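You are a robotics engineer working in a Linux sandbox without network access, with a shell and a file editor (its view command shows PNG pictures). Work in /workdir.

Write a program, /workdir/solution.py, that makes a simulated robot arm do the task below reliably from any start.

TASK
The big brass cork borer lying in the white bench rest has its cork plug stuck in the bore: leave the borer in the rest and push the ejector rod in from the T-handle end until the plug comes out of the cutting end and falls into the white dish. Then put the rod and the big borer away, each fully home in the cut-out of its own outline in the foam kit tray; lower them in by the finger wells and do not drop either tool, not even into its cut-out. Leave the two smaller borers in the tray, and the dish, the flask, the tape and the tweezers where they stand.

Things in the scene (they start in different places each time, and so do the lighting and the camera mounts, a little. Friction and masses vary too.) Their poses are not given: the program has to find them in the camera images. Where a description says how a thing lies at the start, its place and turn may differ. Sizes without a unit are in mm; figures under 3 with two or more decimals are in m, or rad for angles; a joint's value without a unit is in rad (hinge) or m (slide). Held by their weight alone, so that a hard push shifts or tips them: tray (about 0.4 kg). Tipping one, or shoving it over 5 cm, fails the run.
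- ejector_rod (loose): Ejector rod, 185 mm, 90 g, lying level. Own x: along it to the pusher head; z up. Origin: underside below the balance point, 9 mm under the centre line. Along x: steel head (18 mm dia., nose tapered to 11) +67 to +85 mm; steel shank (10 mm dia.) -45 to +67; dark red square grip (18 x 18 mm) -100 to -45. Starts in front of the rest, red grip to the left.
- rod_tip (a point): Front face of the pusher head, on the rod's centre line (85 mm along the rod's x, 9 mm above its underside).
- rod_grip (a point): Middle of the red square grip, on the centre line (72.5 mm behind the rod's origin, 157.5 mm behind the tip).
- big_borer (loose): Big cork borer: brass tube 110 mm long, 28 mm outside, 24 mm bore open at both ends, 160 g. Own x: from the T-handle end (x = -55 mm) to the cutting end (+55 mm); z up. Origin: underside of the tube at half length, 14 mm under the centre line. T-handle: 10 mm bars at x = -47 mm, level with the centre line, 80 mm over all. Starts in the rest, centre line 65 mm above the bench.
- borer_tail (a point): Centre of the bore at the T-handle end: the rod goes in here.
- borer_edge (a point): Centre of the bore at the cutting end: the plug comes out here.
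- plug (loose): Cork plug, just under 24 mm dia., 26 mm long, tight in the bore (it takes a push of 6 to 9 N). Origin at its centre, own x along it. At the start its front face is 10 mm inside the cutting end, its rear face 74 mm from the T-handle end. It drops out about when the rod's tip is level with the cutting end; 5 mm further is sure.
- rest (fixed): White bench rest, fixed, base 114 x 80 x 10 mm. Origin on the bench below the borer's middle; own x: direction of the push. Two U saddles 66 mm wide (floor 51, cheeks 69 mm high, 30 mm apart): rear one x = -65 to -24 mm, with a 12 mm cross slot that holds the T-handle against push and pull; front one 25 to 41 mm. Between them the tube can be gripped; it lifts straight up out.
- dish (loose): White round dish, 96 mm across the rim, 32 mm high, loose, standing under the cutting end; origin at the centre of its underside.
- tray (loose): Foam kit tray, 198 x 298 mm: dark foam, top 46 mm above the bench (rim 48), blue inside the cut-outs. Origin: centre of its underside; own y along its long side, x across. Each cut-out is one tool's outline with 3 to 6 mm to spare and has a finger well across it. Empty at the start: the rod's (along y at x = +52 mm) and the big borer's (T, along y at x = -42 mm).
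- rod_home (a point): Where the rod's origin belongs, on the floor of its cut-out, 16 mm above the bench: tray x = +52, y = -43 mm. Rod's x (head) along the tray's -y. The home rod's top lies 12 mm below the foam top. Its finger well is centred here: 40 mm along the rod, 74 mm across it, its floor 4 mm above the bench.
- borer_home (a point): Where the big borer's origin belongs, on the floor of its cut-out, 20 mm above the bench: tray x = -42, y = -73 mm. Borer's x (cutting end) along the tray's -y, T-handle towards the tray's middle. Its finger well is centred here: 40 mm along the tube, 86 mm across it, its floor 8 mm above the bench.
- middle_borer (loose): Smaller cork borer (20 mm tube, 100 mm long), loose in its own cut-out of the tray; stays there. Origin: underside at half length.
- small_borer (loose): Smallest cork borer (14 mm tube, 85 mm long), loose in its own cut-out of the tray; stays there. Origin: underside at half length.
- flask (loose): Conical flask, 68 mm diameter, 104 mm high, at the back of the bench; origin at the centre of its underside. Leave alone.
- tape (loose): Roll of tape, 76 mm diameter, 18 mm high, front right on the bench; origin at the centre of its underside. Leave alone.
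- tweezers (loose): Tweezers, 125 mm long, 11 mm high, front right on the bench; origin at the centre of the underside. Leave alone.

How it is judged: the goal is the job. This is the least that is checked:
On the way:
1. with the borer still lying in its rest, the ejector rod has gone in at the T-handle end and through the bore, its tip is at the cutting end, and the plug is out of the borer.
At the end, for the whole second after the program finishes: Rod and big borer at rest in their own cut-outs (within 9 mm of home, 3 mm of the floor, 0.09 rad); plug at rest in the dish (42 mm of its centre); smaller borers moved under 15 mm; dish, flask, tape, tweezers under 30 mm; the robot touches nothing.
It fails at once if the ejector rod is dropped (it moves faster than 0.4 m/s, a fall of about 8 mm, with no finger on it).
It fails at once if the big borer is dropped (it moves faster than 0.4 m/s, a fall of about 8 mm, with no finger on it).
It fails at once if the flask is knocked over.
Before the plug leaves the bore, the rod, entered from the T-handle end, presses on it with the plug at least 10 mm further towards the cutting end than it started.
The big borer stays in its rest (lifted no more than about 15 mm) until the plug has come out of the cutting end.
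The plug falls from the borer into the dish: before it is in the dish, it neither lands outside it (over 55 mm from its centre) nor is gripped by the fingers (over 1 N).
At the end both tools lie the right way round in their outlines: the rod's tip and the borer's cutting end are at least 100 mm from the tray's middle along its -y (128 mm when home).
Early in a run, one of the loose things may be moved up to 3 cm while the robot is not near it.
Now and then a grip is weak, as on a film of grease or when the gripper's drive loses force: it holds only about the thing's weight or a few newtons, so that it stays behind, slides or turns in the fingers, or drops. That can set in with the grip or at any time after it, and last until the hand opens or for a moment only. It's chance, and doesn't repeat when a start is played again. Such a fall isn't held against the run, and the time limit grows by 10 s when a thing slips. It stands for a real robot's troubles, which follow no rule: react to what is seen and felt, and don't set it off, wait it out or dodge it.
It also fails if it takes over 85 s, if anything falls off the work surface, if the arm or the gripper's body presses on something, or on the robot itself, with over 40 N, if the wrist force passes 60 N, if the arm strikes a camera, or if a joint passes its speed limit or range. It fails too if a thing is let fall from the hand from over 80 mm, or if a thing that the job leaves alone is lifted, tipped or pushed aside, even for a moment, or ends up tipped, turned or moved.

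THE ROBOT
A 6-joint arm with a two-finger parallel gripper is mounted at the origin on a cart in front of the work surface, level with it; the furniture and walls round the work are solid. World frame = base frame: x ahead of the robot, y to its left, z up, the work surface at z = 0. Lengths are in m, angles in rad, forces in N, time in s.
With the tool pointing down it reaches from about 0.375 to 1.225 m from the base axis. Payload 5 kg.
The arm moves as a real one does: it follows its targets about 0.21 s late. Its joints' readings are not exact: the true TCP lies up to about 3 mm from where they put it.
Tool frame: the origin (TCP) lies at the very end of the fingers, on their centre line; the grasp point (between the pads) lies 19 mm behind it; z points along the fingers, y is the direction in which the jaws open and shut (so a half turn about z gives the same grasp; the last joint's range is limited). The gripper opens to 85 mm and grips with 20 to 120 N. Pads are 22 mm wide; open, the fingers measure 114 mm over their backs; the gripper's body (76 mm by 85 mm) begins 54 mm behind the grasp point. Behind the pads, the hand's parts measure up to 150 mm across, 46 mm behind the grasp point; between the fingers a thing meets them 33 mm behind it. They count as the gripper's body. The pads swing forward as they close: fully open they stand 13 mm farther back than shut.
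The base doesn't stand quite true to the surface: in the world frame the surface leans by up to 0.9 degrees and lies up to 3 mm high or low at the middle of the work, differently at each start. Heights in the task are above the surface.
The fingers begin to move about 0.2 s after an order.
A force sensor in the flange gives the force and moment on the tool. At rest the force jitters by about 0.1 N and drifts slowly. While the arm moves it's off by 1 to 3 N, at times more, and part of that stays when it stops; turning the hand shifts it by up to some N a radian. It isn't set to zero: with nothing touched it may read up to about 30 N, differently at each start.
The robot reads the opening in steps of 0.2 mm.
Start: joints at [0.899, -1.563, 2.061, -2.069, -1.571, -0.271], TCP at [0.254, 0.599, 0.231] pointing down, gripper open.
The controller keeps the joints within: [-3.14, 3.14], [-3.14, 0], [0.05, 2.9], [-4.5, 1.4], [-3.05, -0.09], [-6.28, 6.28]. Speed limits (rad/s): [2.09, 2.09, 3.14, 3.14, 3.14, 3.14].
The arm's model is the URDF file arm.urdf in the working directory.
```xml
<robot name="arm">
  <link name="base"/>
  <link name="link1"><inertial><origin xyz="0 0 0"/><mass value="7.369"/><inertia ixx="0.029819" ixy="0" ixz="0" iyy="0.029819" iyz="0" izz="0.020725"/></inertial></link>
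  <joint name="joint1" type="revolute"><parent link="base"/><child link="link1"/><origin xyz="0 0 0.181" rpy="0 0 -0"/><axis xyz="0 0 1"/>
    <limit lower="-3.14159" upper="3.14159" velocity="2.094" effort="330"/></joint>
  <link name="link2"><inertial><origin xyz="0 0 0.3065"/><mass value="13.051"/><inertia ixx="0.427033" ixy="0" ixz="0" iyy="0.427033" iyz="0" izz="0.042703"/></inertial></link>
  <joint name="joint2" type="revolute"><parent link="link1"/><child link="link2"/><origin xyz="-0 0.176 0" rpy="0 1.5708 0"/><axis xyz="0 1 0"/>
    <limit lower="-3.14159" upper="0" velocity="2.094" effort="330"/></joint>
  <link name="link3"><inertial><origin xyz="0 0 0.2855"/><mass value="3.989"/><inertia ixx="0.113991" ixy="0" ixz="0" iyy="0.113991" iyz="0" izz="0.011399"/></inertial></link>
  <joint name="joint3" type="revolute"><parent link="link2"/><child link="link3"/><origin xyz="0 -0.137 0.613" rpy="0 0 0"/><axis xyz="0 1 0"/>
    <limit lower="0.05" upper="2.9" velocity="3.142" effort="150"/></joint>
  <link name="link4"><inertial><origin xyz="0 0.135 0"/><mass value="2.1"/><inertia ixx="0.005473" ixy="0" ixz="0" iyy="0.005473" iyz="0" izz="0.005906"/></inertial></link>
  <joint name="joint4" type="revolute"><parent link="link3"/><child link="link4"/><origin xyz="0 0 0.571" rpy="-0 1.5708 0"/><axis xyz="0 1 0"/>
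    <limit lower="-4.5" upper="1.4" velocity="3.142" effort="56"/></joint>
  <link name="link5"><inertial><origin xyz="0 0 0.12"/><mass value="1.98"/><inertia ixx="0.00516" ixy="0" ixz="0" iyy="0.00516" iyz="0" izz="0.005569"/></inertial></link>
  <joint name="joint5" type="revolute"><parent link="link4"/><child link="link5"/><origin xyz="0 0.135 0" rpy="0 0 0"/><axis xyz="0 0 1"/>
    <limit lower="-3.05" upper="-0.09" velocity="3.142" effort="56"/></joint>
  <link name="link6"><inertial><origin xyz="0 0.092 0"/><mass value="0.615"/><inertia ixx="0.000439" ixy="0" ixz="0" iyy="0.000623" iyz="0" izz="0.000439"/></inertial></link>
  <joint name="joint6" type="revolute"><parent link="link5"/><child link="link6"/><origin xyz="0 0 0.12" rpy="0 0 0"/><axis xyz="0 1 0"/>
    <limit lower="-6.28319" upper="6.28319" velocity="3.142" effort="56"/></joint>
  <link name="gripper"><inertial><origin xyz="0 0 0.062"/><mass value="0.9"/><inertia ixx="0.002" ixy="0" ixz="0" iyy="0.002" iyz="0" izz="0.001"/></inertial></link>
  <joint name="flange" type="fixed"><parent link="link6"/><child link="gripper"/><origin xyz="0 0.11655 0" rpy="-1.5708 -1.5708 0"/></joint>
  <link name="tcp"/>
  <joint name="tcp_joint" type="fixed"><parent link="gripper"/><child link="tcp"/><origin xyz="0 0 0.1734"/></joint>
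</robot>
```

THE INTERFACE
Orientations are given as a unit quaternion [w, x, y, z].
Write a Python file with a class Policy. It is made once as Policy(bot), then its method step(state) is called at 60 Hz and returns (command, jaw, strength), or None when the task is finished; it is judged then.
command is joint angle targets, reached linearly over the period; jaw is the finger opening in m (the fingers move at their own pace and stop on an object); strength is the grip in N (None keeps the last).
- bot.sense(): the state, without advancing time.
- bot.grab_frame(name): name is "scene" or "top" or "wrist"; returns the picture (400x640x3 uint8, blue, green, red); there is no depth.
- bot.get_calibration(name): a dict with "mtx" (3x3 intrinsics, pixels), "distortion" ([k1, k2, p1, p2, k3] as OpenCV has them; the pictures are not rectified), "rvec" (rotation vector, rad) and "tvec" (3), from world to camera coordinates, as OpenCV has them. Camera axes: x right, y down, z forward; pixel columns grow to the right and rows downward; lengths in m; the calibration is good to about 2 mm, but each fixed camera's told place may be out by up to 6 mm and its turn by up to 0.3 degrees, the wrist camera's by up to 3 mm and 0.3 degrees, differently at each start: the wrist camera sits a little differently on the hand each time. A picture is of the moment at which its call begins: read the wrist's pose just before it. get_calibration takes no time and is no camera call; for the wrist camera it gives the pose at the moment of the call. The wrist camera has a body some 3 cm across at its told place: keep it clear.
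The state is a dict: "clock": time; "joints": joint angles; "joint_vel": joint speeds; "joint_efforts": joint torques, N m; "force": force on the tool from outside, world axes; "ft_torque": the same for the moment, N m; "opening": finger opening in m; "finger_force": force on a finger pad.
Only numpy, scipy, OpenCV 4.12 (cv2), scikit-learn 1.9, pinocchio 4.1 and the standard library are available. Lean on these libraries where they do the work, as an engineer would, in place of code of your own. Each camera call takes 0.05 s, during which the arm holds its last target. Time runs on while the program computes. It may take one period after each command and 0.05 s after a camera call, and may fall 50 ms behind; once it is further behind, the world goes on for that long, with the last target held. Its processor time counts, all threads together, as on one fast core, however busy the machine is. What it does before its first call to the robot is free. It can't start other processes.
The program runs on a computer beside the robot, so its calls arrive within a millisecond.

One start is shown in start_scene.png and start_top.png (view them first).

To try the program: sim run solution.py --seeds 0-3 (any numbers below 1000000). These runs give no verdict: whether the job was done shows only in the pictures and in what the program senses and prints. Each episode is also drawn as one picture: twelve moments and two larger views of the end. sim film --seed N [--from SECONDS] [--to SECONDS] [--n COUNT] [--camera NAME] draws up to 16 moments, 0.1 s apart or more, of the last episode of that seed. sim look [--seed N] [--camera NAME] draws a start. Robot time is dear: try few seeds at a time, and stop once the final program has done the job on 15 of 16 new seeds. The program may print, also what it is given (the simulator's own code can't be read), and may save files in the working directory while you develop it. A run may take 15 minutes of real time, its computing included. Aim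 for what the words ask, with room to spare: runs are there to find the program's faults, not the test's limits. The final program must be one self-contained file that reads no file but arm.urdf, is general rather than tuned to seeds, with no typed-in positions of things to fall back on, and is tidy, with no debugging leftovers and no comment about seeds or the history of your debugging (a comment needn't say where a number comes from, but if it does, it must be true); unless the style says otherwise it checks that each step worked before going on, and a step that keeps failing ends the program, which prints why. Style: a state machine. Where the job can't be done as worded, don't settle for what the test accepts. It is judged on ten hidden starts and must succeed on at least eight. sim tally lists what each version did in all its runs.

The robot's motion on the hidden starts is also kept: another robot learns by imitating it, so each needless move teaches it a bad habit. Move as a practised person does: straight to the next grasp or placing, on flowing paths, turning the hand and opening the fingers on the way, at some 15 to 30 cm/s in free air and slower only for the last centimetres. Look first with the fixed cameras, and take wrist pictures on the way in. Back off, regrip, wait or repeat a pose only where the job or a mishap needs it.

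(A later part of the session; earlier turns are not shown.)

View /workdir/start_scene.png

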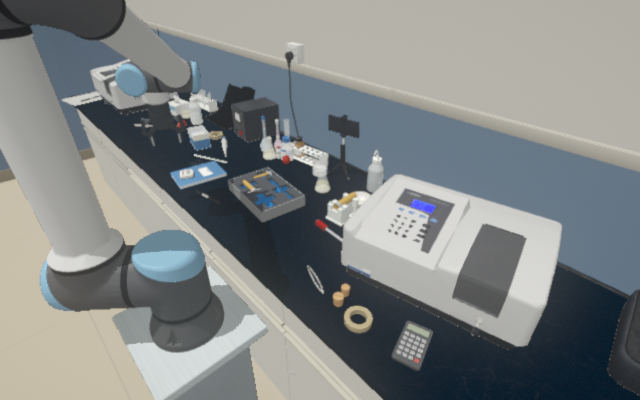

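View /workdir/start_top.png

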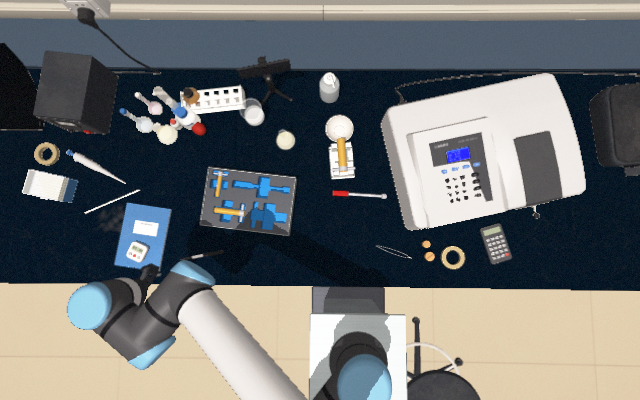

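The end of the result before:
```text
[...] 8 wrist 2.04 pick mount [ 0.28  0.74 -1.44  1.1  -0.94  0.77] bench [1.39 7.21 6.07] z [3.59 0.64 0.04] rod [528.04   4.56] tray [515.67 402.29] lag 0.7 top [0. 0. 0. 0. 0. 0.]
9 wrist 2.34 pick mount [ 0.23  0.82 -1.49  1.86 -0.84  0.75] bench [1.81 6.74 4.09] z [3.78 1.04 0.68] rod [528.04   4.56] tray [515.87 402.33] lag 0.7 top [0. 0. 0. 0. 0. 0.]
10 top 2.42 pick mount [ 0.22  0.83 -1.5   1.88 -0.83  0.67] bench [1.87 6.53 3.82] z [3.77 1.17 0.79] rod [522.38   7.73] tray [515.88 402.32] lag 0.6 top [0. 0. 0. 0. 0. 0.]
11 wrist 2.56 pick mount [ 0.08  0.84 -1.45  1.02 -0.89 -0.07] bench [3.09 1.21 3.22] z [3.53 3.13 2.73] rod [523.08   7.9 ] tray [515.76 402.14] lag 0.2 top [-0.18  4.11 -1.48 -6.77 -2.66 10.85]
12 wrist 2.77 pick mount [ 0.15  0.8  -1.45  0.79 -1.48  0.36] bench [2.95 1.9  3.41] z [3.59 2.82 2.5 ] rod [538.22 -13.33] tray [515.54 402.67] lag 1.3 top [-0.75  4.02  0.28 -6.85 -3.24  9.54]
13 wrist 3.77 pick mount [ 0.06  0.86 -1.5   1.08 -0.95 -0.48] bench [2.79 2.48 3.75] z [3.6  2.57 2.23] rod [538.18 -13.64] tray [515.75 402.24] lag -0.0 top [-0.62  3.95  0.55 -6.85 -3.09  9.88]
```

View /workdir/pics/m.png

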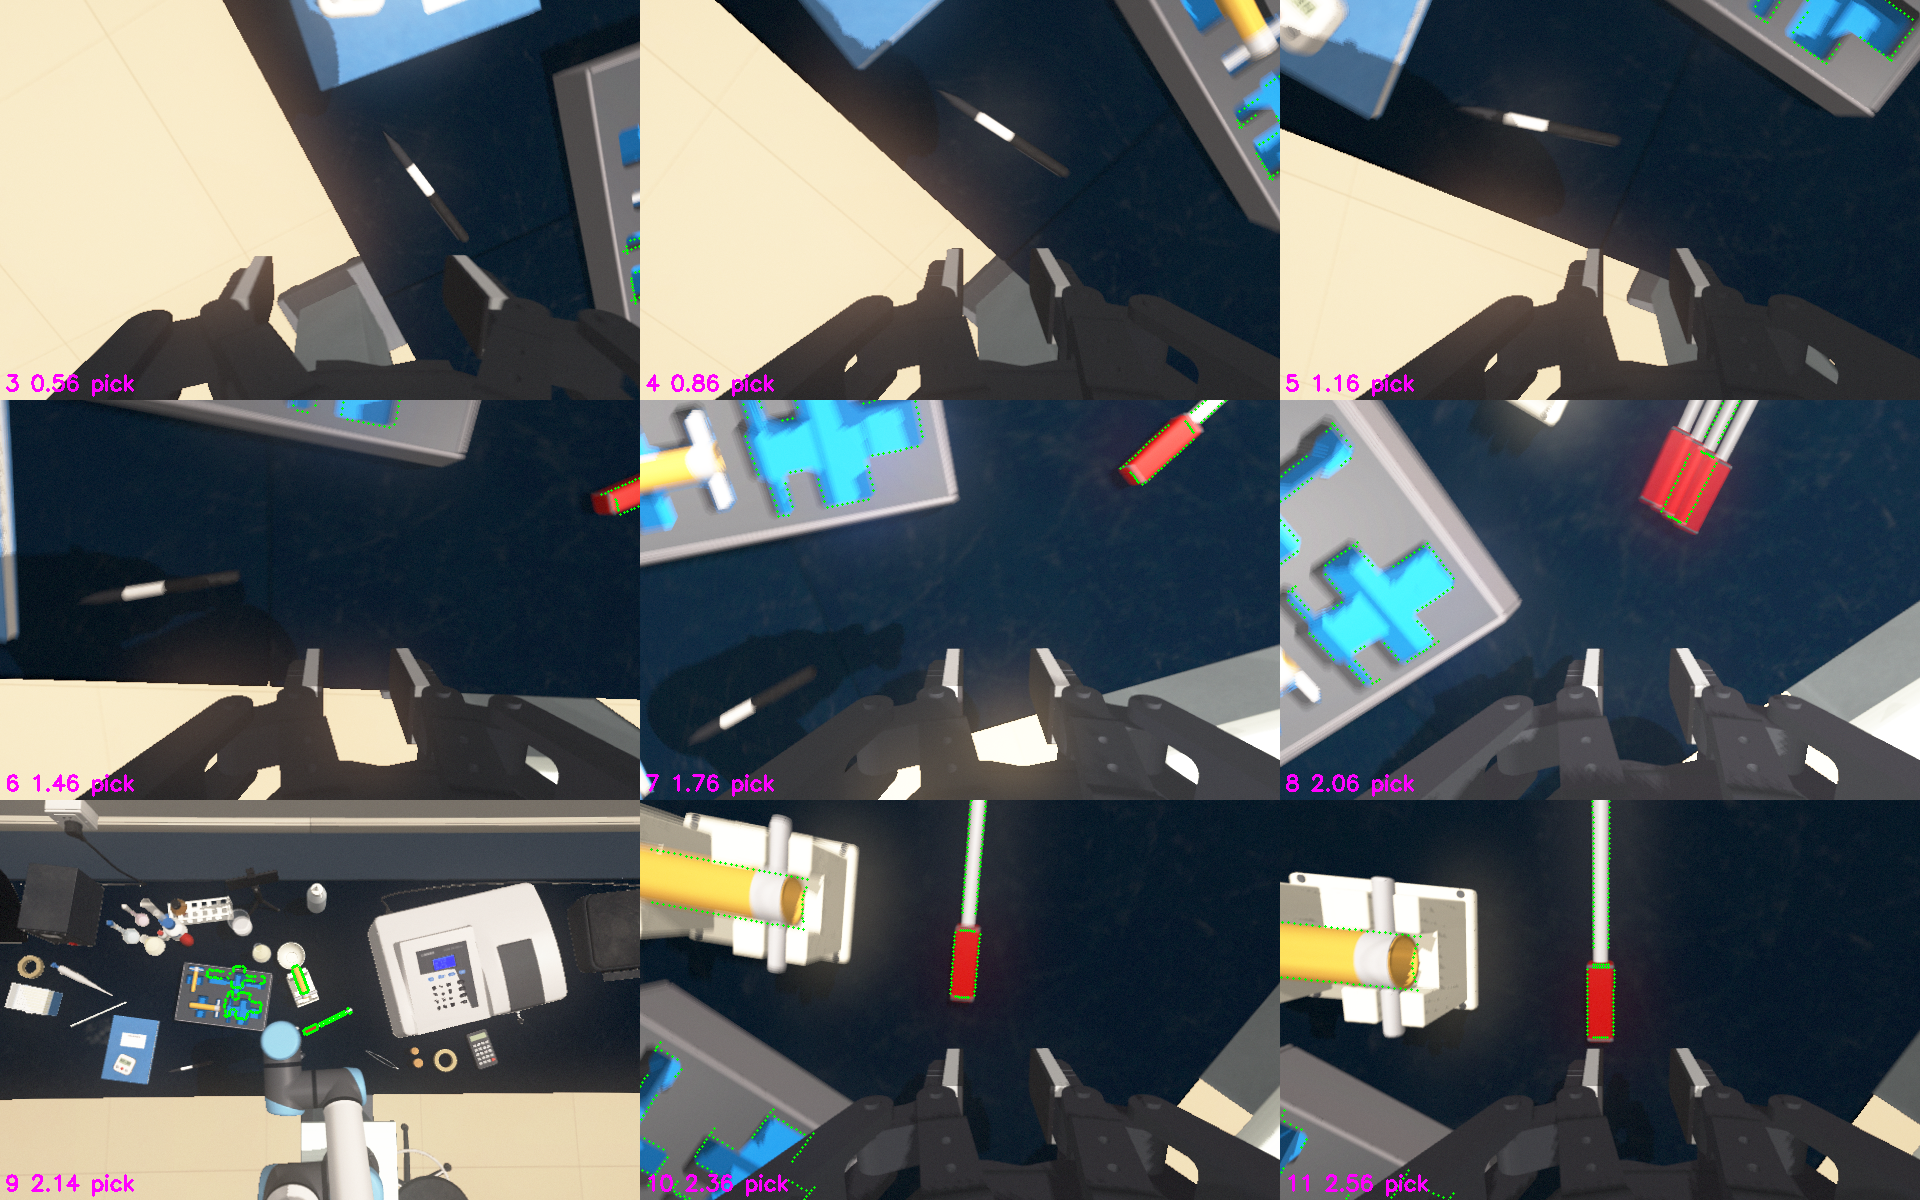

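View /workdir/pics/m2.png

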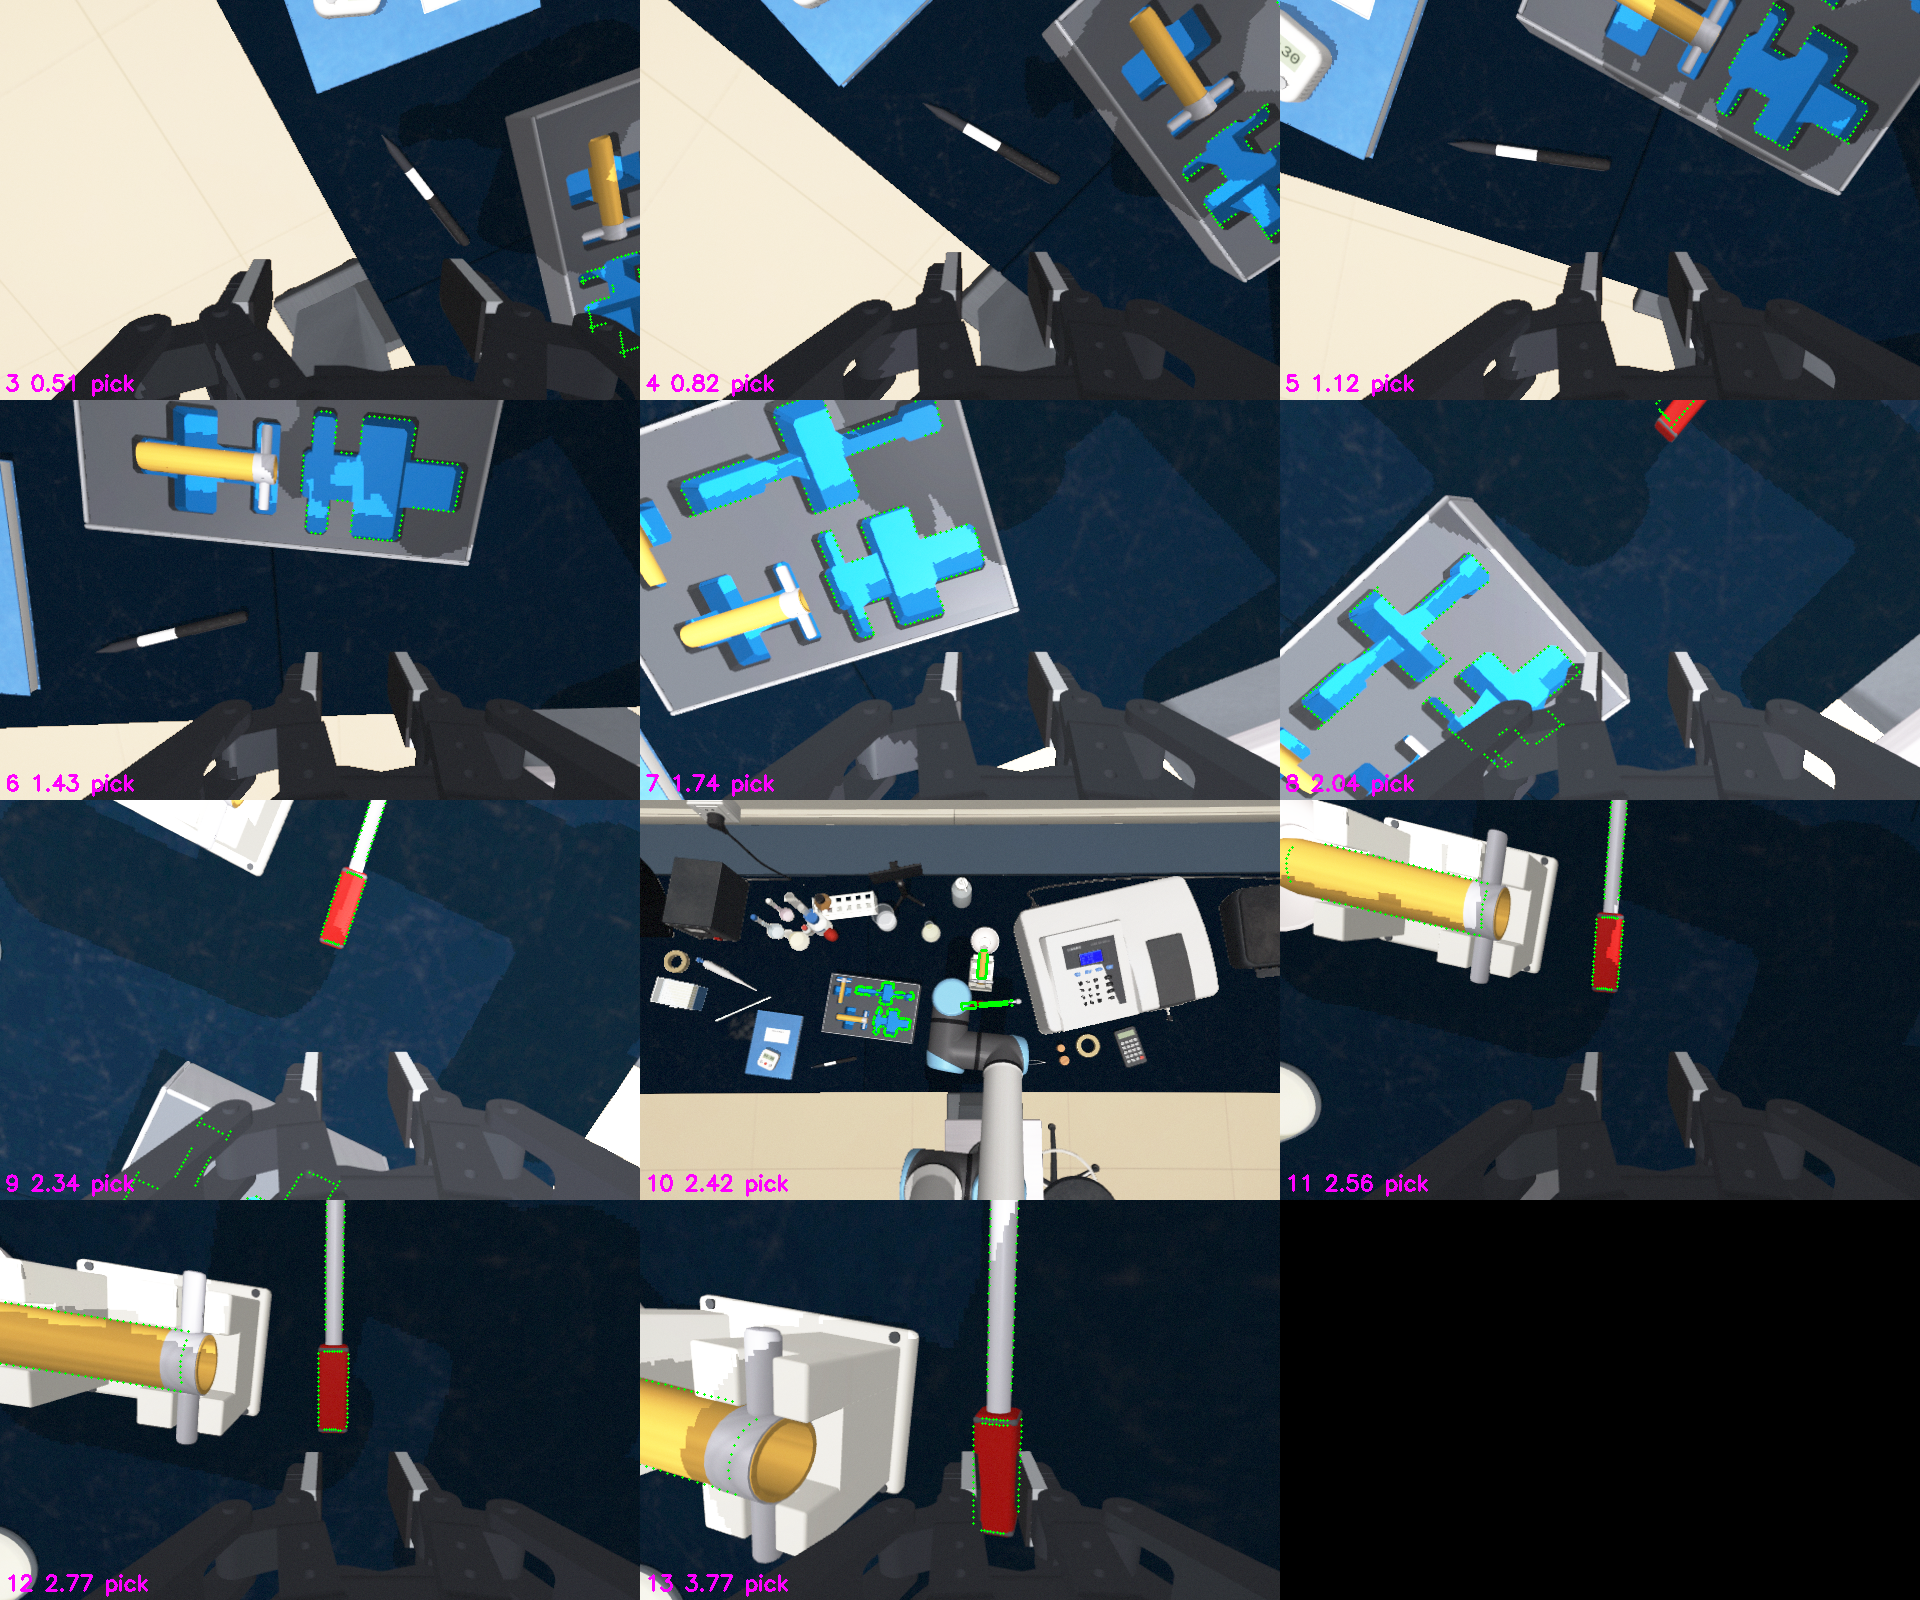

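```bash
cd /workdir && python - <<E
from dev.replay import *
L,P=load('_1859');trace(L,2.9,3.6,2)
print(P[-1][1]['clock'],L[-1][0]['clock'])
E
cat > dev/maha.py <<'E'
from dev.replay import *
def runs(k=48):
    seen=set()
    for n in sorted(glob.glob('/workdir/data/run_*'))[::-1][:k]:
        try:L,P=load(n)
        except Exception as e: continue
        if len(P[0][5])<30 or not [p for p in P[2:] if p[0]=='top' and p[4]=='pick']:continue
        key=tuple(np.round(P[0][2]['tvec'],4))
        if key in seen:continue
        seen.add(key);yield n,L,P
if __name__=='__main__':
  orig=S.Scene.refine
  def ref(s,v,part):
    m,C=s.mean.copy(),s.covariance.copy();ok=orig(s,v,part)
    d=s.mean-m;sd=np.sqrt(np.diag(C))+1e-12
    if ok:print('%s%s:%.0f'%('T' if v.hand is None else '',part.name[0],(d/sd)@np.linalg.pinv(C/sd/sd[:,None],1e-10)@(d/sd)),end=' ')
    return ok
  S.Scene.refine=ref
  op=S.Scene.put
  def put(s,part,*a,**k):print('[%s]'%part.name[0],end=' ');op(s,part,*a,**k)
  S.Scene.put=put
  for n,L,P in runs():
    print(n[-12:],end=' ')
    o=S.Policy(None);o.sensed=P[0][1];q=iter(P);o.picture=lambda c:view(next(q))
    for _ in o.survey():pass
    tops=[p for p in P[2:] if p[0]=='top' and p[4]=='pick'];o.picture=lambda c:view(tops[0]);s=o.scene
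    for p in P[2:]:
        if p[4]!='pick' or p[1]['finger_force']>5:break
        if p[0]!='wrist':continue
        v=view(p);s.track(v,S.ROD);s.track(v,S.TRAY)
        if o.rest is not None:s.refine(v,S.BORER)
        elif s.sure(S.ROD):
            for _ in o.measure_rest():pass
    print()
E
python -m dev.maha
```

```text
223326_94130 [t] [r] [b] [t] t:7 t:3 t:1 t:1 t:1 [r] r:1 Tt:4 Tr:115 Tb:4 [r] r:0 b:5 r:1 b:0 
223326_10262 [t] [r] [b] [t] t:3 t:1 t:2 t:0 t:0 [r] r:1 Tt:1 Tr:2 Tb:0 r:1 r:1 b:0 
9223325_1859 [t] [r] [b] [r] r:1 [t] t:1 r:5 t:0 Tr:15 Tb:5 [r] r:1 b:19 r:2 b:5 
222547_98581 [t] [r] [b] [r] r:0 r:4 [t] t:2 Tr:1 Tb:0 r:2 t:1 r:1 
221954_22978 [t] [r] [b] [t] t:4 t:4 t:6 t:1 [r] r:1 Tt:4 Tr:1 Tb:2 r:1 b:3 r:1 b:1 
221319_87760 [t] [r] [b] [t] t:1 [r] r:1 t:5 Tt:3 Tr:3 Tb:0 r:2 r:2 
221314_71164 [t] [r] [b] [t] t:3 t:1 t:1 t:0 [r] r:1 Tt:1 Tr:1 Tb:1 
221313_63848 [t] [r] [b] [t] t:2 t:2 t:3 t:1 [r] r:2 Tt:2 Tr:2 Tb:1 r:1 
221313_39802 [t] [r] [b] [t] t:2 t:0 t:2 t:1 [r] r:0 t:1 Tt:3 Tr:4 Tb:0 r:1 r:2 
220863_84734 [t] [r] [b] [r] r:1 r:1 Tr:2 Tb:0 r:1 [t] t:1 Tt:2 Tr:0 Tb:0 r:1 t:0 [r] r:1 
220863_45042 [t] [r] [b] [t] t:1 t:2 [r] r:0 Tt:2 Tr:0 Tb:1 r:1 b:1 r:1 
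220862_61183 [t] [r] [b] [t] t:1 t:1 t:3 t:0 [r] r:1 Tt:3 Tr:1 Tb:2 r:1 b:2 
220375_81503 [t] [r] [b] [t] t:1 t:1 t:1 t:2 [r] r:0 Tt:0 Tr:1 Tb:0 r:0 b:1 r:0 b:4 
220375_73172 [t] [r] [b] [t] t:1 t:2 t:1 t:1 [r] r:0 t:0 Tt:1 Tr:1 Tb:0 r:1 b:1 r:0 b:0 
220140_69579 [t] [r] [b] [t] t:1 t:3 t:1 t:5 [r] r:0 Tt:1 Tr:1 Tb:0 r:1 r:1 
220140_61322 [t] [r] [b] [t] t:1 t:2 [r] r:1 t:0 Tt:5 Tr:0 Tb:0 [r] r:0 b:2 r:0 b:0 
220140_53638 [t] [r] [b] [t] t:2 t:1 [r] r:2 Tt:1 Tr:1 Tb:1 r:1 b:2 r:1 
9219695_7341 [t] [r] [b] [t] t:2 t:2 t:1 t:0 t:1 [r] r:0 t:0 Tt:2 Tb:1 [r] r:0 r:1 
219695_31650 [t] [r] [b] [t] t:1 t:1 t:2 t:0 [r] r:0 Tt:2 Tr:0 Tb:1 r:0 
219695_23703 [t] [r] [b] [t] t:1 t:1 t:2 t:2 [r] r:2 Tt:1 Tr:1 Tb:1 r:1 b:0 r:1 b:1 
219695_15799 [t] [r] [b] [t] t:1 t:1 [r] r:3 Tt:2 Tr:0 Tb:1 r:1 b:0 r:1 b:0 
Traceback (most recent call last):
  File "<stdin>", line 2, in <module>
  File "/workdir/dev/rv.py", line 32, in trace
    l=[x for x in L if t0<=x[0]['clock']<=t1];f0=l[0][0]['force'];m0=l[0][0]['ft_torque']
                                                 ~^^^
IndexError: list index out of range
```

```bash
cd /workdir && cp solution.py dev/before.py && python - <<'E'
s=open('solution.py').read()
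def rep(a,b):
    global s
    assert s.count(a)==1,a;s=s.replace(a,b)
rep('''    def refine(self, view, part):
        """Fit a part's edges; tells whether enough of them were in the picture."""
        mean, covariance, edges = fit_edges(
            view, part.edges,
            lambda state: inverse(self.camera(view, state)) @ self.pose(part, state),
            self.mean, self.covariance, (5, 3, 2) if view.hand is None else (11, 5, 3), self.exposure)
        if len(edges) < 25:
            return False
        self.mean, self.covariance = mean, covariance
        return True
''','''    def refine(self, view, part):
        """Fit a part's edges; tells whether enough of them were in the picture.

        A fit that strains the estimate is blamed on the part's place, not on the bench or a camera.
        """
        def fit():
            return fit_edges(
                view, part.edges,
                lambda state: inverse(self.camera(view, state)) @ self.pose(part, state),
                self.mean, self.covariance, (5, 3, 2) if view.hand is None else (11, 5, 3), self.exposure)

        mean, covariance, edges = fit()
        change = mean - self.mean
        if len(edges) >= 25 and change @ np.linalg.pinv(self.covariance, 1e-12) @ change > self.MAX_STRAIN:
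            self.put(part, self.pose(part), 8 * MM, self.level[part])
            mean, covariance, edges = fit()
        if len(edges) < 25:
            return False
        self.mean, self.covariance = mean, covariance
        return True
''')
rep('''BORER: slice(19, 24)}
''','''BORER: slice(19, 24)}
    MAX_STRAIN = 12        # squared Mahalanobis length of one update
''')
rep('''    def calibrate(self, view):''','''    def put_roughly(self, part, pose):
        self.put(part, pose, spread=10 * MM)
        self.rough.add(part)

    def calibrate(self, view):''')
rep('''        for part, pose in ((TRAY, tray), (ROD, rod), (BORER, borer)):
            self.scene.put(part, pose, spread=10 * MM)
        self.scene.rough = {TRAY, ROD}
''','''        self.spotted = {TRAY: tray, ROD: rod}
        self.scene.put_roughly(TRAY, tray)
        self.scene.put_roughly(ROD, rod)
        self.scene.put(BORER, borer, spread=10 * MM)
''')
rep('''        self.first_top = None          # the top picture at the start
''','''        self.first_top = None          # the top picture at the start
        self.spotted = {}              # where it shows the tray and the rod
        self.second_top = None         # the top picture once the wrist has measured the rod
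''')
rep('''        """Calibrate the top camera on what the wrist has measured, then measure the borer by it."""
        top = yield from self.glance("top")
        for part in (TRAY, ROD):
            if self.scene.sure(part):
                self.scene.refine(top, part)
        if self.scene.refine(self.first_top, BORER) and self.scene.sure(BORER):
            self.rest = self.scene.pose(BORER)
''','''        """Calibrate the top camera on what the wrist has measured, then measure the borer by it.

        A thing that was moved between the two top pictures must first be measured anew.
        """
        if self.second_top is None:
            top = self.second_top = yield from self.glance("top")
            for part, before in self.spotted.items():
                score, pose = match(top, top.camera, part, before, 7 * MM, 0, 1.5 * MM)
                if score < 0.3 or np.linalg.norm((pose - before)[:3, 3]) > 2.5 * MM:
                    self.scene.put_roughly(part, self.scene.pose(part))
        fits = [self.scene.refine(self.second_top, part) for part in self.spotted if self.scene.sure(part)]
        if any(fits) and self.scene.refine(self.first_top, BORER) and self.scene.sure(BORER):
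            self.rest = self.scene.pose(BORER)
''')
open('solution.py','w').write(s)
E
cat > dev/flight.py <<'E'
from dev.maha import *
import time
log=[]
op=S.Scene.put
def put(s,part,pose,spread=4e-3,level=True):log.append('[%s%d]'%(part.name[0],spread*1e3));op(s,part,pose,spread,level)
S.Scene.put=put
orig=S.Scene.refine
def ref(s,v,part):
    ok=orig(s,v,part)
    if ok:log.append(('T' if v.hand is None else '')+part.name[0])
    return ok
S.Scene.refine=ref
om=S.match
def mt(v,c,part,g,reach,*a):
    r=om(v,c,part,g,reach,*a)
    if reach==7e-3:log.append('<%.2f %.1f>'%(r[0],np.linalg.norm((r[1]-g)[:3,3])*1e3))
    return r
S.match=mt
for n,L,P in runs():
    o=S.Policy(None);o.sensed=P[0][1];q=iter(P);o.picture=lambda c:view(next(q))
    for _ in o.survey():pass
    log.clear()
    tops=[p for p in P[2:] if p[0]=='top' and p[4]=='pick'];o.picture=lambda c:view(tops[0]);s=o.scene
    for p in P[2:]:
        if p[4]!='pick' or p[1]['finger_force']>5:break
        if p[0]!='wrist':continue
        v=view(p);s.track(v,S.ROD);s.track(v,S.TRAY)
        if o.rest is not None:s.refine(v,S.BORER)
        elif s.sure(S.ROD):
            for _ in o.measure_rest():pass
        log.append('|');last=p
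    b=[p for p in P if p[4]=='stow' and p[1]['opening']>.024 and p[1]['finger_force']>5]
    e=(S.inverse(scene(b[0]).pose(S.BORER))@s.pose(S.BORER))[:3,3]*1e3 if b else s.pose(S.BORER)[:3,3]*1e3
    print(n[-12:],e,'rodz %.1f'%(s.pose(S.ROD)[2,3]*1e3),'lastz %.0f'%(arm.forward(last[1]['joints'])[2,3]*1e3),o.rest is not None and s.sure(S.ROD),' '.join(log).strip('| '))
E
python -m dev.flight
```

```text
223326_94130 [-0.55 -0.26 -0.54] rodz 1.6 lastz 85 True [t4] t | t | t | t | t | [r4] r <0.94 0.0> <-0.09 8.5> [r10] Tt Tb | [r4] r b | r b
223326_10262 [-0.77 -0.46  0.38] rodz 3.3 lastz 100 True [t4] t | t | t | t | t | [r4] r <0.67 1.5> <0.48 8.5> [r10] Tt Tb | [r4] r | r b
9223325_1859 [614.08 157.93  48.75] rodz -3.6 lastz 97 True [r4] r [t4] t | r t <0.89 0.0> <-0.03 8.5> [r10] | [r4] r Tr Tb | r b
222547_98581 [-1.57 -0.22 -0.89] rodz -1.4 lastz 94 True [r4] r | r [t4] t <0.93 0.0> <0.83 0.0> Tr Tb | r t | r
221954_22978 [-0.05  0.18  0.35] rodz -2.7 lastz 76 True [t4] t | t | t | t | [r4] r <0.92 0.0> <0.26 8.5> [r10] Tt Tb | [r4] r b | r b
221319_87760 [-1.34  1.76  2.29] rodz -0.3 lastz 100 True [t4] t | [r4] r t <0.90 0.0> <0.84 0.0> Tt Tr Tb | r | r
221314_71164 [-0.33  2.05 -1.16] rodz 0.2 lastz 100 False [t4] t | t | t | t | | | [r4] r <0.92 0.0> <-0.00 8.5> [r10] Tt Tb
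221313_63848 [-0.22 -1.25  0.13] rodz 1.8 lastz 98 True [t4] t | t | t | t | [r4] r <0.84 0.0> <0.49 7.5> [r10] Tt Tb | [r4] r
221313_39802 [-1.37  1.73  1.56] rodz -2.7 lastz 97 True [t4] t | t | t | t | [r4] r t <0.63 0.0> <0.80 0.0> Tt Tr Tb | r | r
220863_84734 [-0.72  0.35  0.66] rodz 0.3 lastz 73 True [r4] r | r <0.92 0.0> <0.84 0.0> Tr Tb | r [t4] t Tt Tr Tb | r t | [r4] r
220863_45042 [-0.24 -0.58 -0.57] rodz -1.0 lastz 100 True [t4] t | t | [r4] r <0.86 0.0> <0.82 0.0> Tt Tr Tb | r b | r
220862_61183 [-1.39  1.27 -0.37] rodz -1.3 lastz 105 True [t4] t | t | t | t | [r4] r <0.90 1.5> <0.00 8.5> [r10] Tt Tb | [r4] r b
220375_81503 [-0.21  1.27  0.27] rodz -1.1 lastz 72 True [t4] t | t | t | t | [r4] r <0.89 0.0> <-0.00 7.5> [r10] Tt Tb | [r4] r b | r b
220375_73172 [0.01 0.15 1.22] rodz 1.6 lastz 98 True [t4] t | t | t | t | [r4] r t <0.62 0.0> <0.78 0.0> Tt Tr Tb | r b | r b
220140_69579 [-0.08  0.83 -0.29] rodz 3.8 lastz 80 True [t4] t | t | t | t | | [r4] r <0.92 0.0> <0.43 0.0> Tt Tr Tb | r | r
220140_61322 [-0.02  0.49  0.53] rodz 3.0 lastz 103 True [t4] t | t | [r4] r t <0.89 0.0> <0.55 0.0> Tt Tr Tb | [r4] r b | r b
220140_53638 [-0.51  1.67 -0.28] rodz 0.9 lastz 76 True [t4] t | t | [r4] r <0.92 0.0> <0.46 0.0> Tt Tr Tb | r b | r
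9219695_7341 [-0.89  0.2   1.65] rodz 1.7 lastz 97 True [t4] t | t | t | t | t | [r4] r t <0.32 0.0> <0.02 8.5> [r10] Tt Tb | [r4] r | r
219695_31650 [0.02 0.47 0.44] rodz 2.5 lastz 109 True [t4] t | t | t | t | [r4] r <0.75 0.0> <0.61 0.0> Tt Tr Tb | r
219695_23703 [-1.21  1.13 -0.68] rodz -2.5 lastz 74 True [t4] t | t | t | t | [r4] r <0.93 0.0> <-0.01 8.5> [r10] Tt Tb | [r4] r b | r b
219695_15799 [-0.72  0.06  0.42] rodz -3.3 lastz 85 True [t4] t | t | [r4] r <0.91 0.0> <-0.00 8.5> [r10] Tt Tb | [r4] r b | r b
```

```bash
cd /workdir && python - <<E
from dev.maha import *
ims=[]
for n,L,P in runs():
    t=[p for p in P[2:] if p[0]=='top' and p[4]=='pick'][0];s=scene(P[1]);v=view(P[0])
    u=v.project(S.apply(S.inverse(v.camera)@s.pose(S.ROD),[0,0,0])).astype(int)
    cr=lambda im:cv2.resize(im[u[1]-35:u[1]+35,u[0]-55:u[0]+45],None,fx=2.4,fy=2.4,interpolation=cv2.INTER_CUBIC)
    im=np.vstack([cr(P[0][3]),cr(t[3])]);cv2.putText(im,n[-5:]+' %.1f'%t[1]['clock'],(3,20),0,.7,(255,0,255),2);ims.append(im)
while len(ims)%7:ims.append(0*ims[0])
cv2.imwrite('pics/m.png',np.vstack([np.hstack(ims[i:i+7]) for i in range(0,len(ims),7)]))
L,P=load('71164');sheet(P,1.7,4.2,cols=3,out='pics/m2.png')
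E
```

View /workdir/pics/m.png

View /workdir/pics/m2.png

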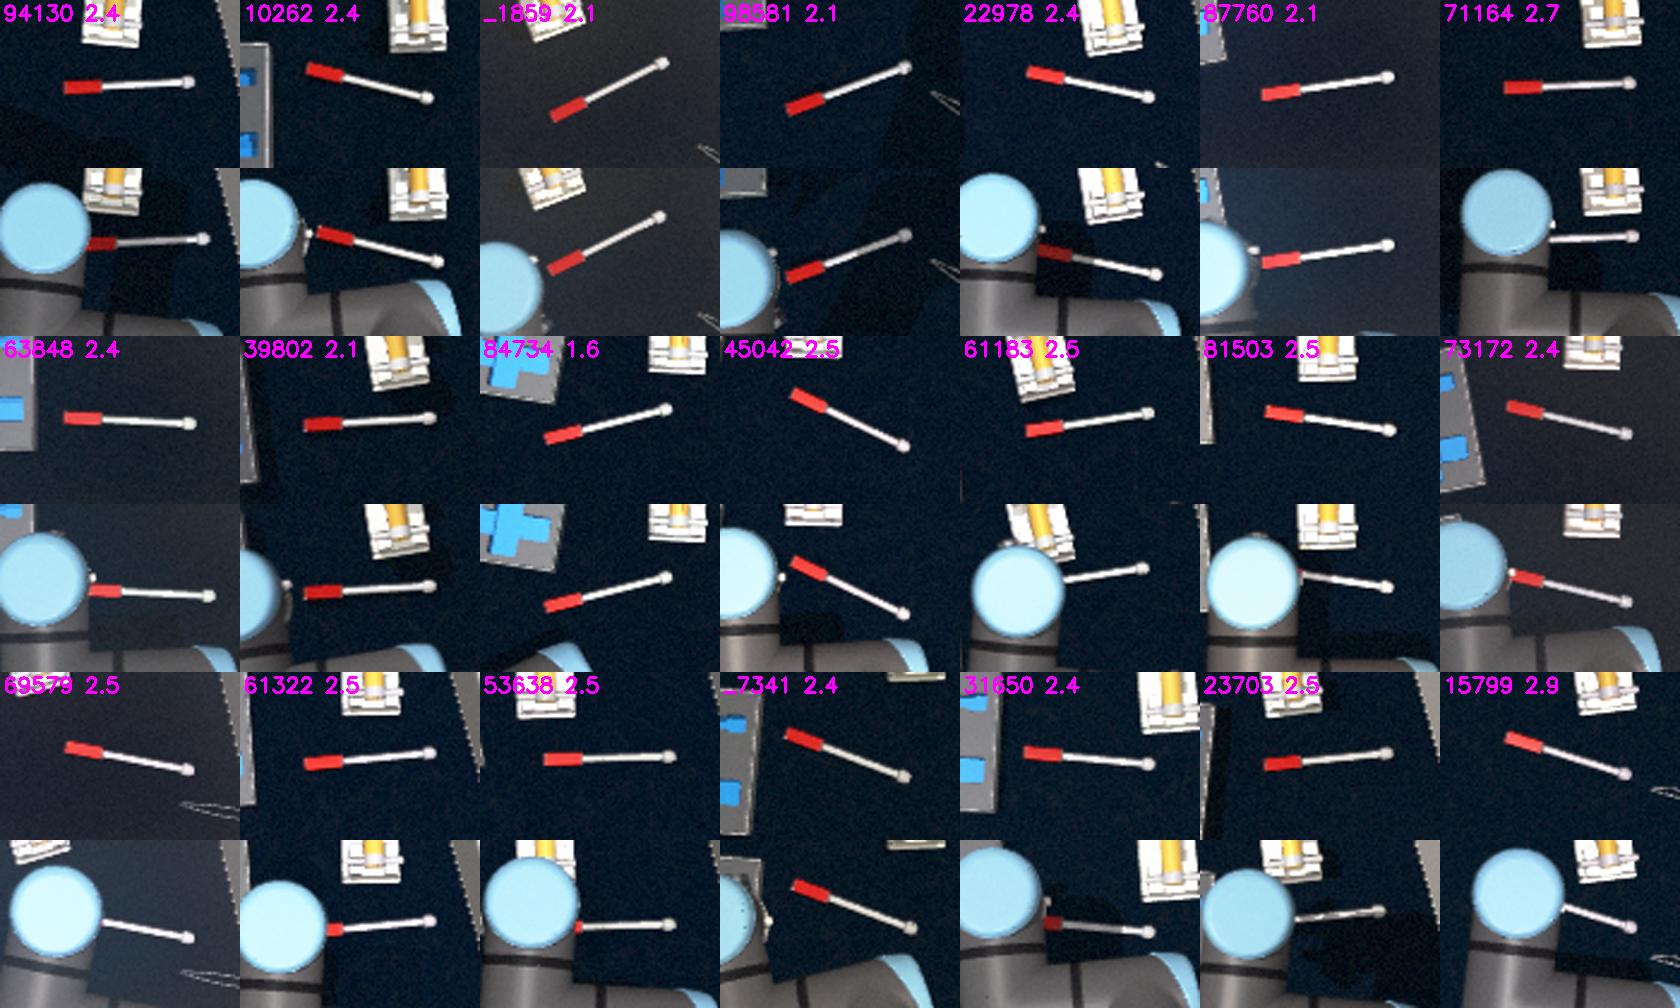

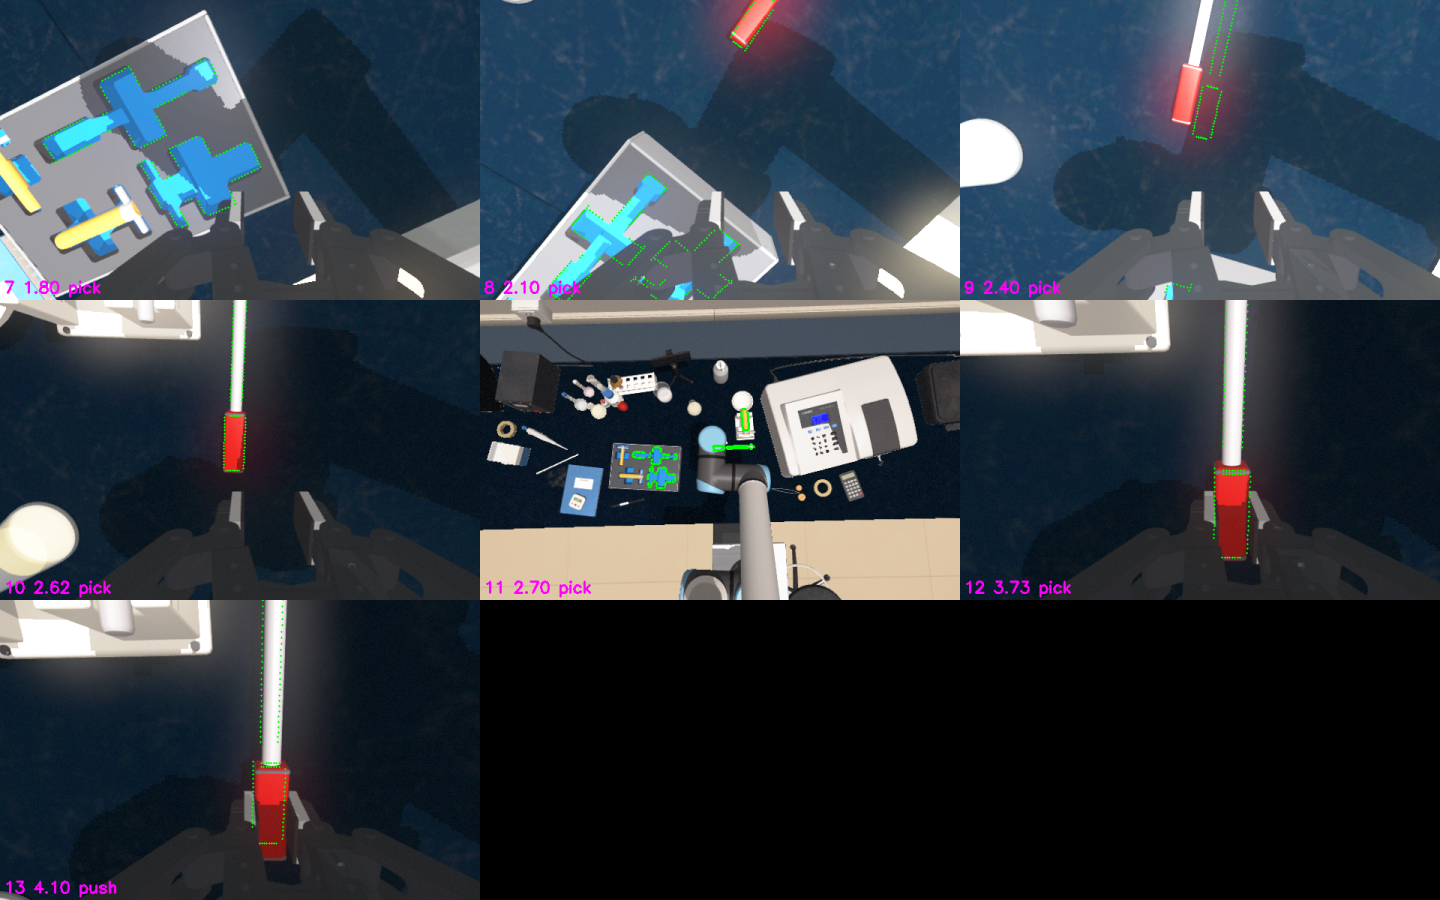

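```bash
cd /workdir && python - <<'E'
s=open('solution.py').read()
a='''        yield from self.move(lambda: self.grasp_pose(grasp, 0.028), 0.18, look=look, every=0.2)
        if not self.scene.sure(grasp.tool) or self.rest is None:
            raise Mishap'''
b='''        for _ in range(3):
            yield from self.move(lambda: self.grasp_pose(grasp, 0.028), 0.18, look=look, every=0.2)
            if self.scene.sure(grasp.tool) and self.rest is not None:
                break
            self.next_picture = self.now
        else:
            raise Mishap'''
assert s.count(a)==1;s=s.replace(a,b);open('solution.py','w').write(s)
E
python - <<E
from dev.maha import *
for n,L,P in runs():
    s0=scene(P[1]);r0=s0.pose(S.ROD);print(n[-6:],end=' ')
    for p in P[2:]:
        if p[4]!='pick' or p[1]['finger_force']>5:break
        v=view(p);h=arm.forward(p[1]['joints'])
        if p[1]['clock']<1.7:continue
        sc,po=S.match(v,s0.camera(v),S.ROD,r0,.045,.12,.003)
        print('[%.2f%s d%.0f z%.0f %s]'%(p[1]['clock'],p[0][0],np.linalg.norm((h-r0)[:3,3])*1e3,h[2,3]*1e3,'%.0f s%.2f'%(np.linalg.norm((po-r0)[:2,3])*1e3,sc) if sc>.3 else '-'),end=' ')
    print()
E
```

```text
_94130 [1.74w d349 z168 -] [2.04w d271 z152 -] [2.34w d198 z137 9 s0.49] [2.42t d179 z132 28 s0.73] [2.56w d152 z121 22 s0.52] [2.77w d113 z85 20 s0.55] 
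_10262 [1.75w d318 z171 -] [2.05w d253 z156 -] [2.35w d193 z141 19 s0.48] [2.43t d178 z136 15 s0.86] [2.65w d149 z126 13 s0.64] [2.87w d119 z100 13 s0.62] 
5_1859 [1.76w d294 z159 6 s0.48] [2.06w d221 z142 9 s0.40] [2.14t d202 z137 19 s0.78] [2.36w d157 z124 22 s0.59] [2.56w d123 z97 22 s0.57] 
_98581 [1.74w d287 z158 4 s0.50] [2.04w d214 z140 7 s0.53] [2.12t d195 z135 0 s0.85] [2.34w d153 z122 4 s0.66] [2.56w d121 z94 3 s0.57] 
_22978 [1.75w d327 z165 -] [2.05w d252 z148 -] [2.35w d183 z131 28 s0.51] [2.43t d165 z125 19 s0.84] [2.55w d143 z113 28 s0.57] [2.77w d96 z76 31 s0.51] 
_87760 [1.75w d273 z156 0 s0.39] [2.05w d202 z139 3 s0.51] [2.13t d183 z134 0 s0.84] [2.35w d148 z123 0 s0.65] [2.43t d138 z116 0 s0.42] [2.55w d123 z100 3 s0.64] 
_71164 [1.80w d317 z162 -] [2.10w d241 z146 -] [2.40w d171 z129 22 s0.48] [2.62w d127 z100 22 s0.68] [2.70t d112 z84 23 s0.43] 
_63848 [1.74w d294 z163 -] [2.04w d228 z147 -] [2.34w d167 z129 32 s0.54] [2.42t d150 z120 27 s0.71] [2.56w d125 z98 27 s0.64] 
_39802 [1.75w d281 z160 -] [2.05w d212 z141 4 s0.48] [2.13t d193 z135 0 s0.84] [2.35w d153 z122 7 s0.63] [2.55w d123 z97 6 s0.57] 
_84734 [1.80w d241 z153 4 s0.55] [1.88t d222 z148 0 s0.90] [2.10w d178 z135 3 s0.50] [2.30w d137 z112 3 s0.62] [2.52w d100 z73 16 s0.55] 
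_45042 [1.81w d334 z171 -] [2.11w d269 z156 -] [2.41w d209 z141 3 s0.49] [2.49t d193 z137 0 s0.92] [2.71w d157 z126 4 s0.59] [2.91w d125 z100 4 s0.61] 
_61183 [1.81w d328 z165 -] [2.11w d250 z149 12 s0.36] [2.41w d179 z132 11 s0.52] [2.49t d160 z124 21 s0.44] [2.62w d132 z105 8 s0.58] 
_81503 [1.81w d312 z165 -] [2.11w d243 z148 19 s0.31] [2.41w d179 z132 17 s0.57] [2.49t d162 z126 15 s0.46] [2.62w d136 z108 13 s0.66] [2.83w d106 z72 17 s0.54] 
_73172 [1.75w d325 z168 -] [2.05w d257 z154 -] [2.35w d195 z139 0 s0.57] [2.43t d179 z135 0 s0.75] [2.65w d148 z124 0 s0.72] [2.87w d120 z98 0 s0.64] 
_69579 [1.81w d335 z165 -] [2.11w d259 z151 -] [2.41w d189 z137 7 s0.61] [2.49t d171 z131 0 s0.43] [2.62w d143 z115 11 s0.67] [2.83w d110 z80 7 s0.62] 
_61322 [1.80w d355 z167 -] [2.10w d276 z152 -] [2.40w d204 z138 6 s0.45] [2.48t d186 z135 0 s0.61] [2.70w d151 z126 22 s0.65] [2.90w d125 z103 23 s0.67] 
_53638 [1.80w d334 z165 -] [2.10w d257 z149 -] [2.40w d186 z134 8 s0.58] [2.48t d169 z129 0 s0.53] [2.62w d142 z114 8 s0.68] [2.83w d105 z76 8 s0.57] 
5_7341 [1.75w d300 z171 -] [2.05w d245 z156 -] [2.35w d195 z141 7 s0.56] [2.43t d182 z137 24 s0.84] [2.65w d152 z126 30 s0.64] [2.87w d119 z97 31 s0.62] 
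_31650 [1.74w d296 z164 -] [2.04w d232 z150 7 s0.44] [2.34w d174 z135 11 s0.61] [2.42t d159 z128 3 s0.63] [2.56w d135 z109 7 s0.65] 
_23703 [1.80w d342 z166 -] [2.10w d263 z148 -] [2.40w d189 z131 13 s0.58] [2.48t d170 z126 17 s0.39] [2.62w d142 z112 13 s0.70] [2.83w d109 z74 13 s0.56] 
_15799 [1.87w d336 z169 -] [2.17w d267 z153 -] [2.47w d202 z137 20 s0.48] [2.77w d146 z117 20 s0.63] [2.85t d131 z105 21 s0.40] [2.97w d113 z85 20 s0.54]
```

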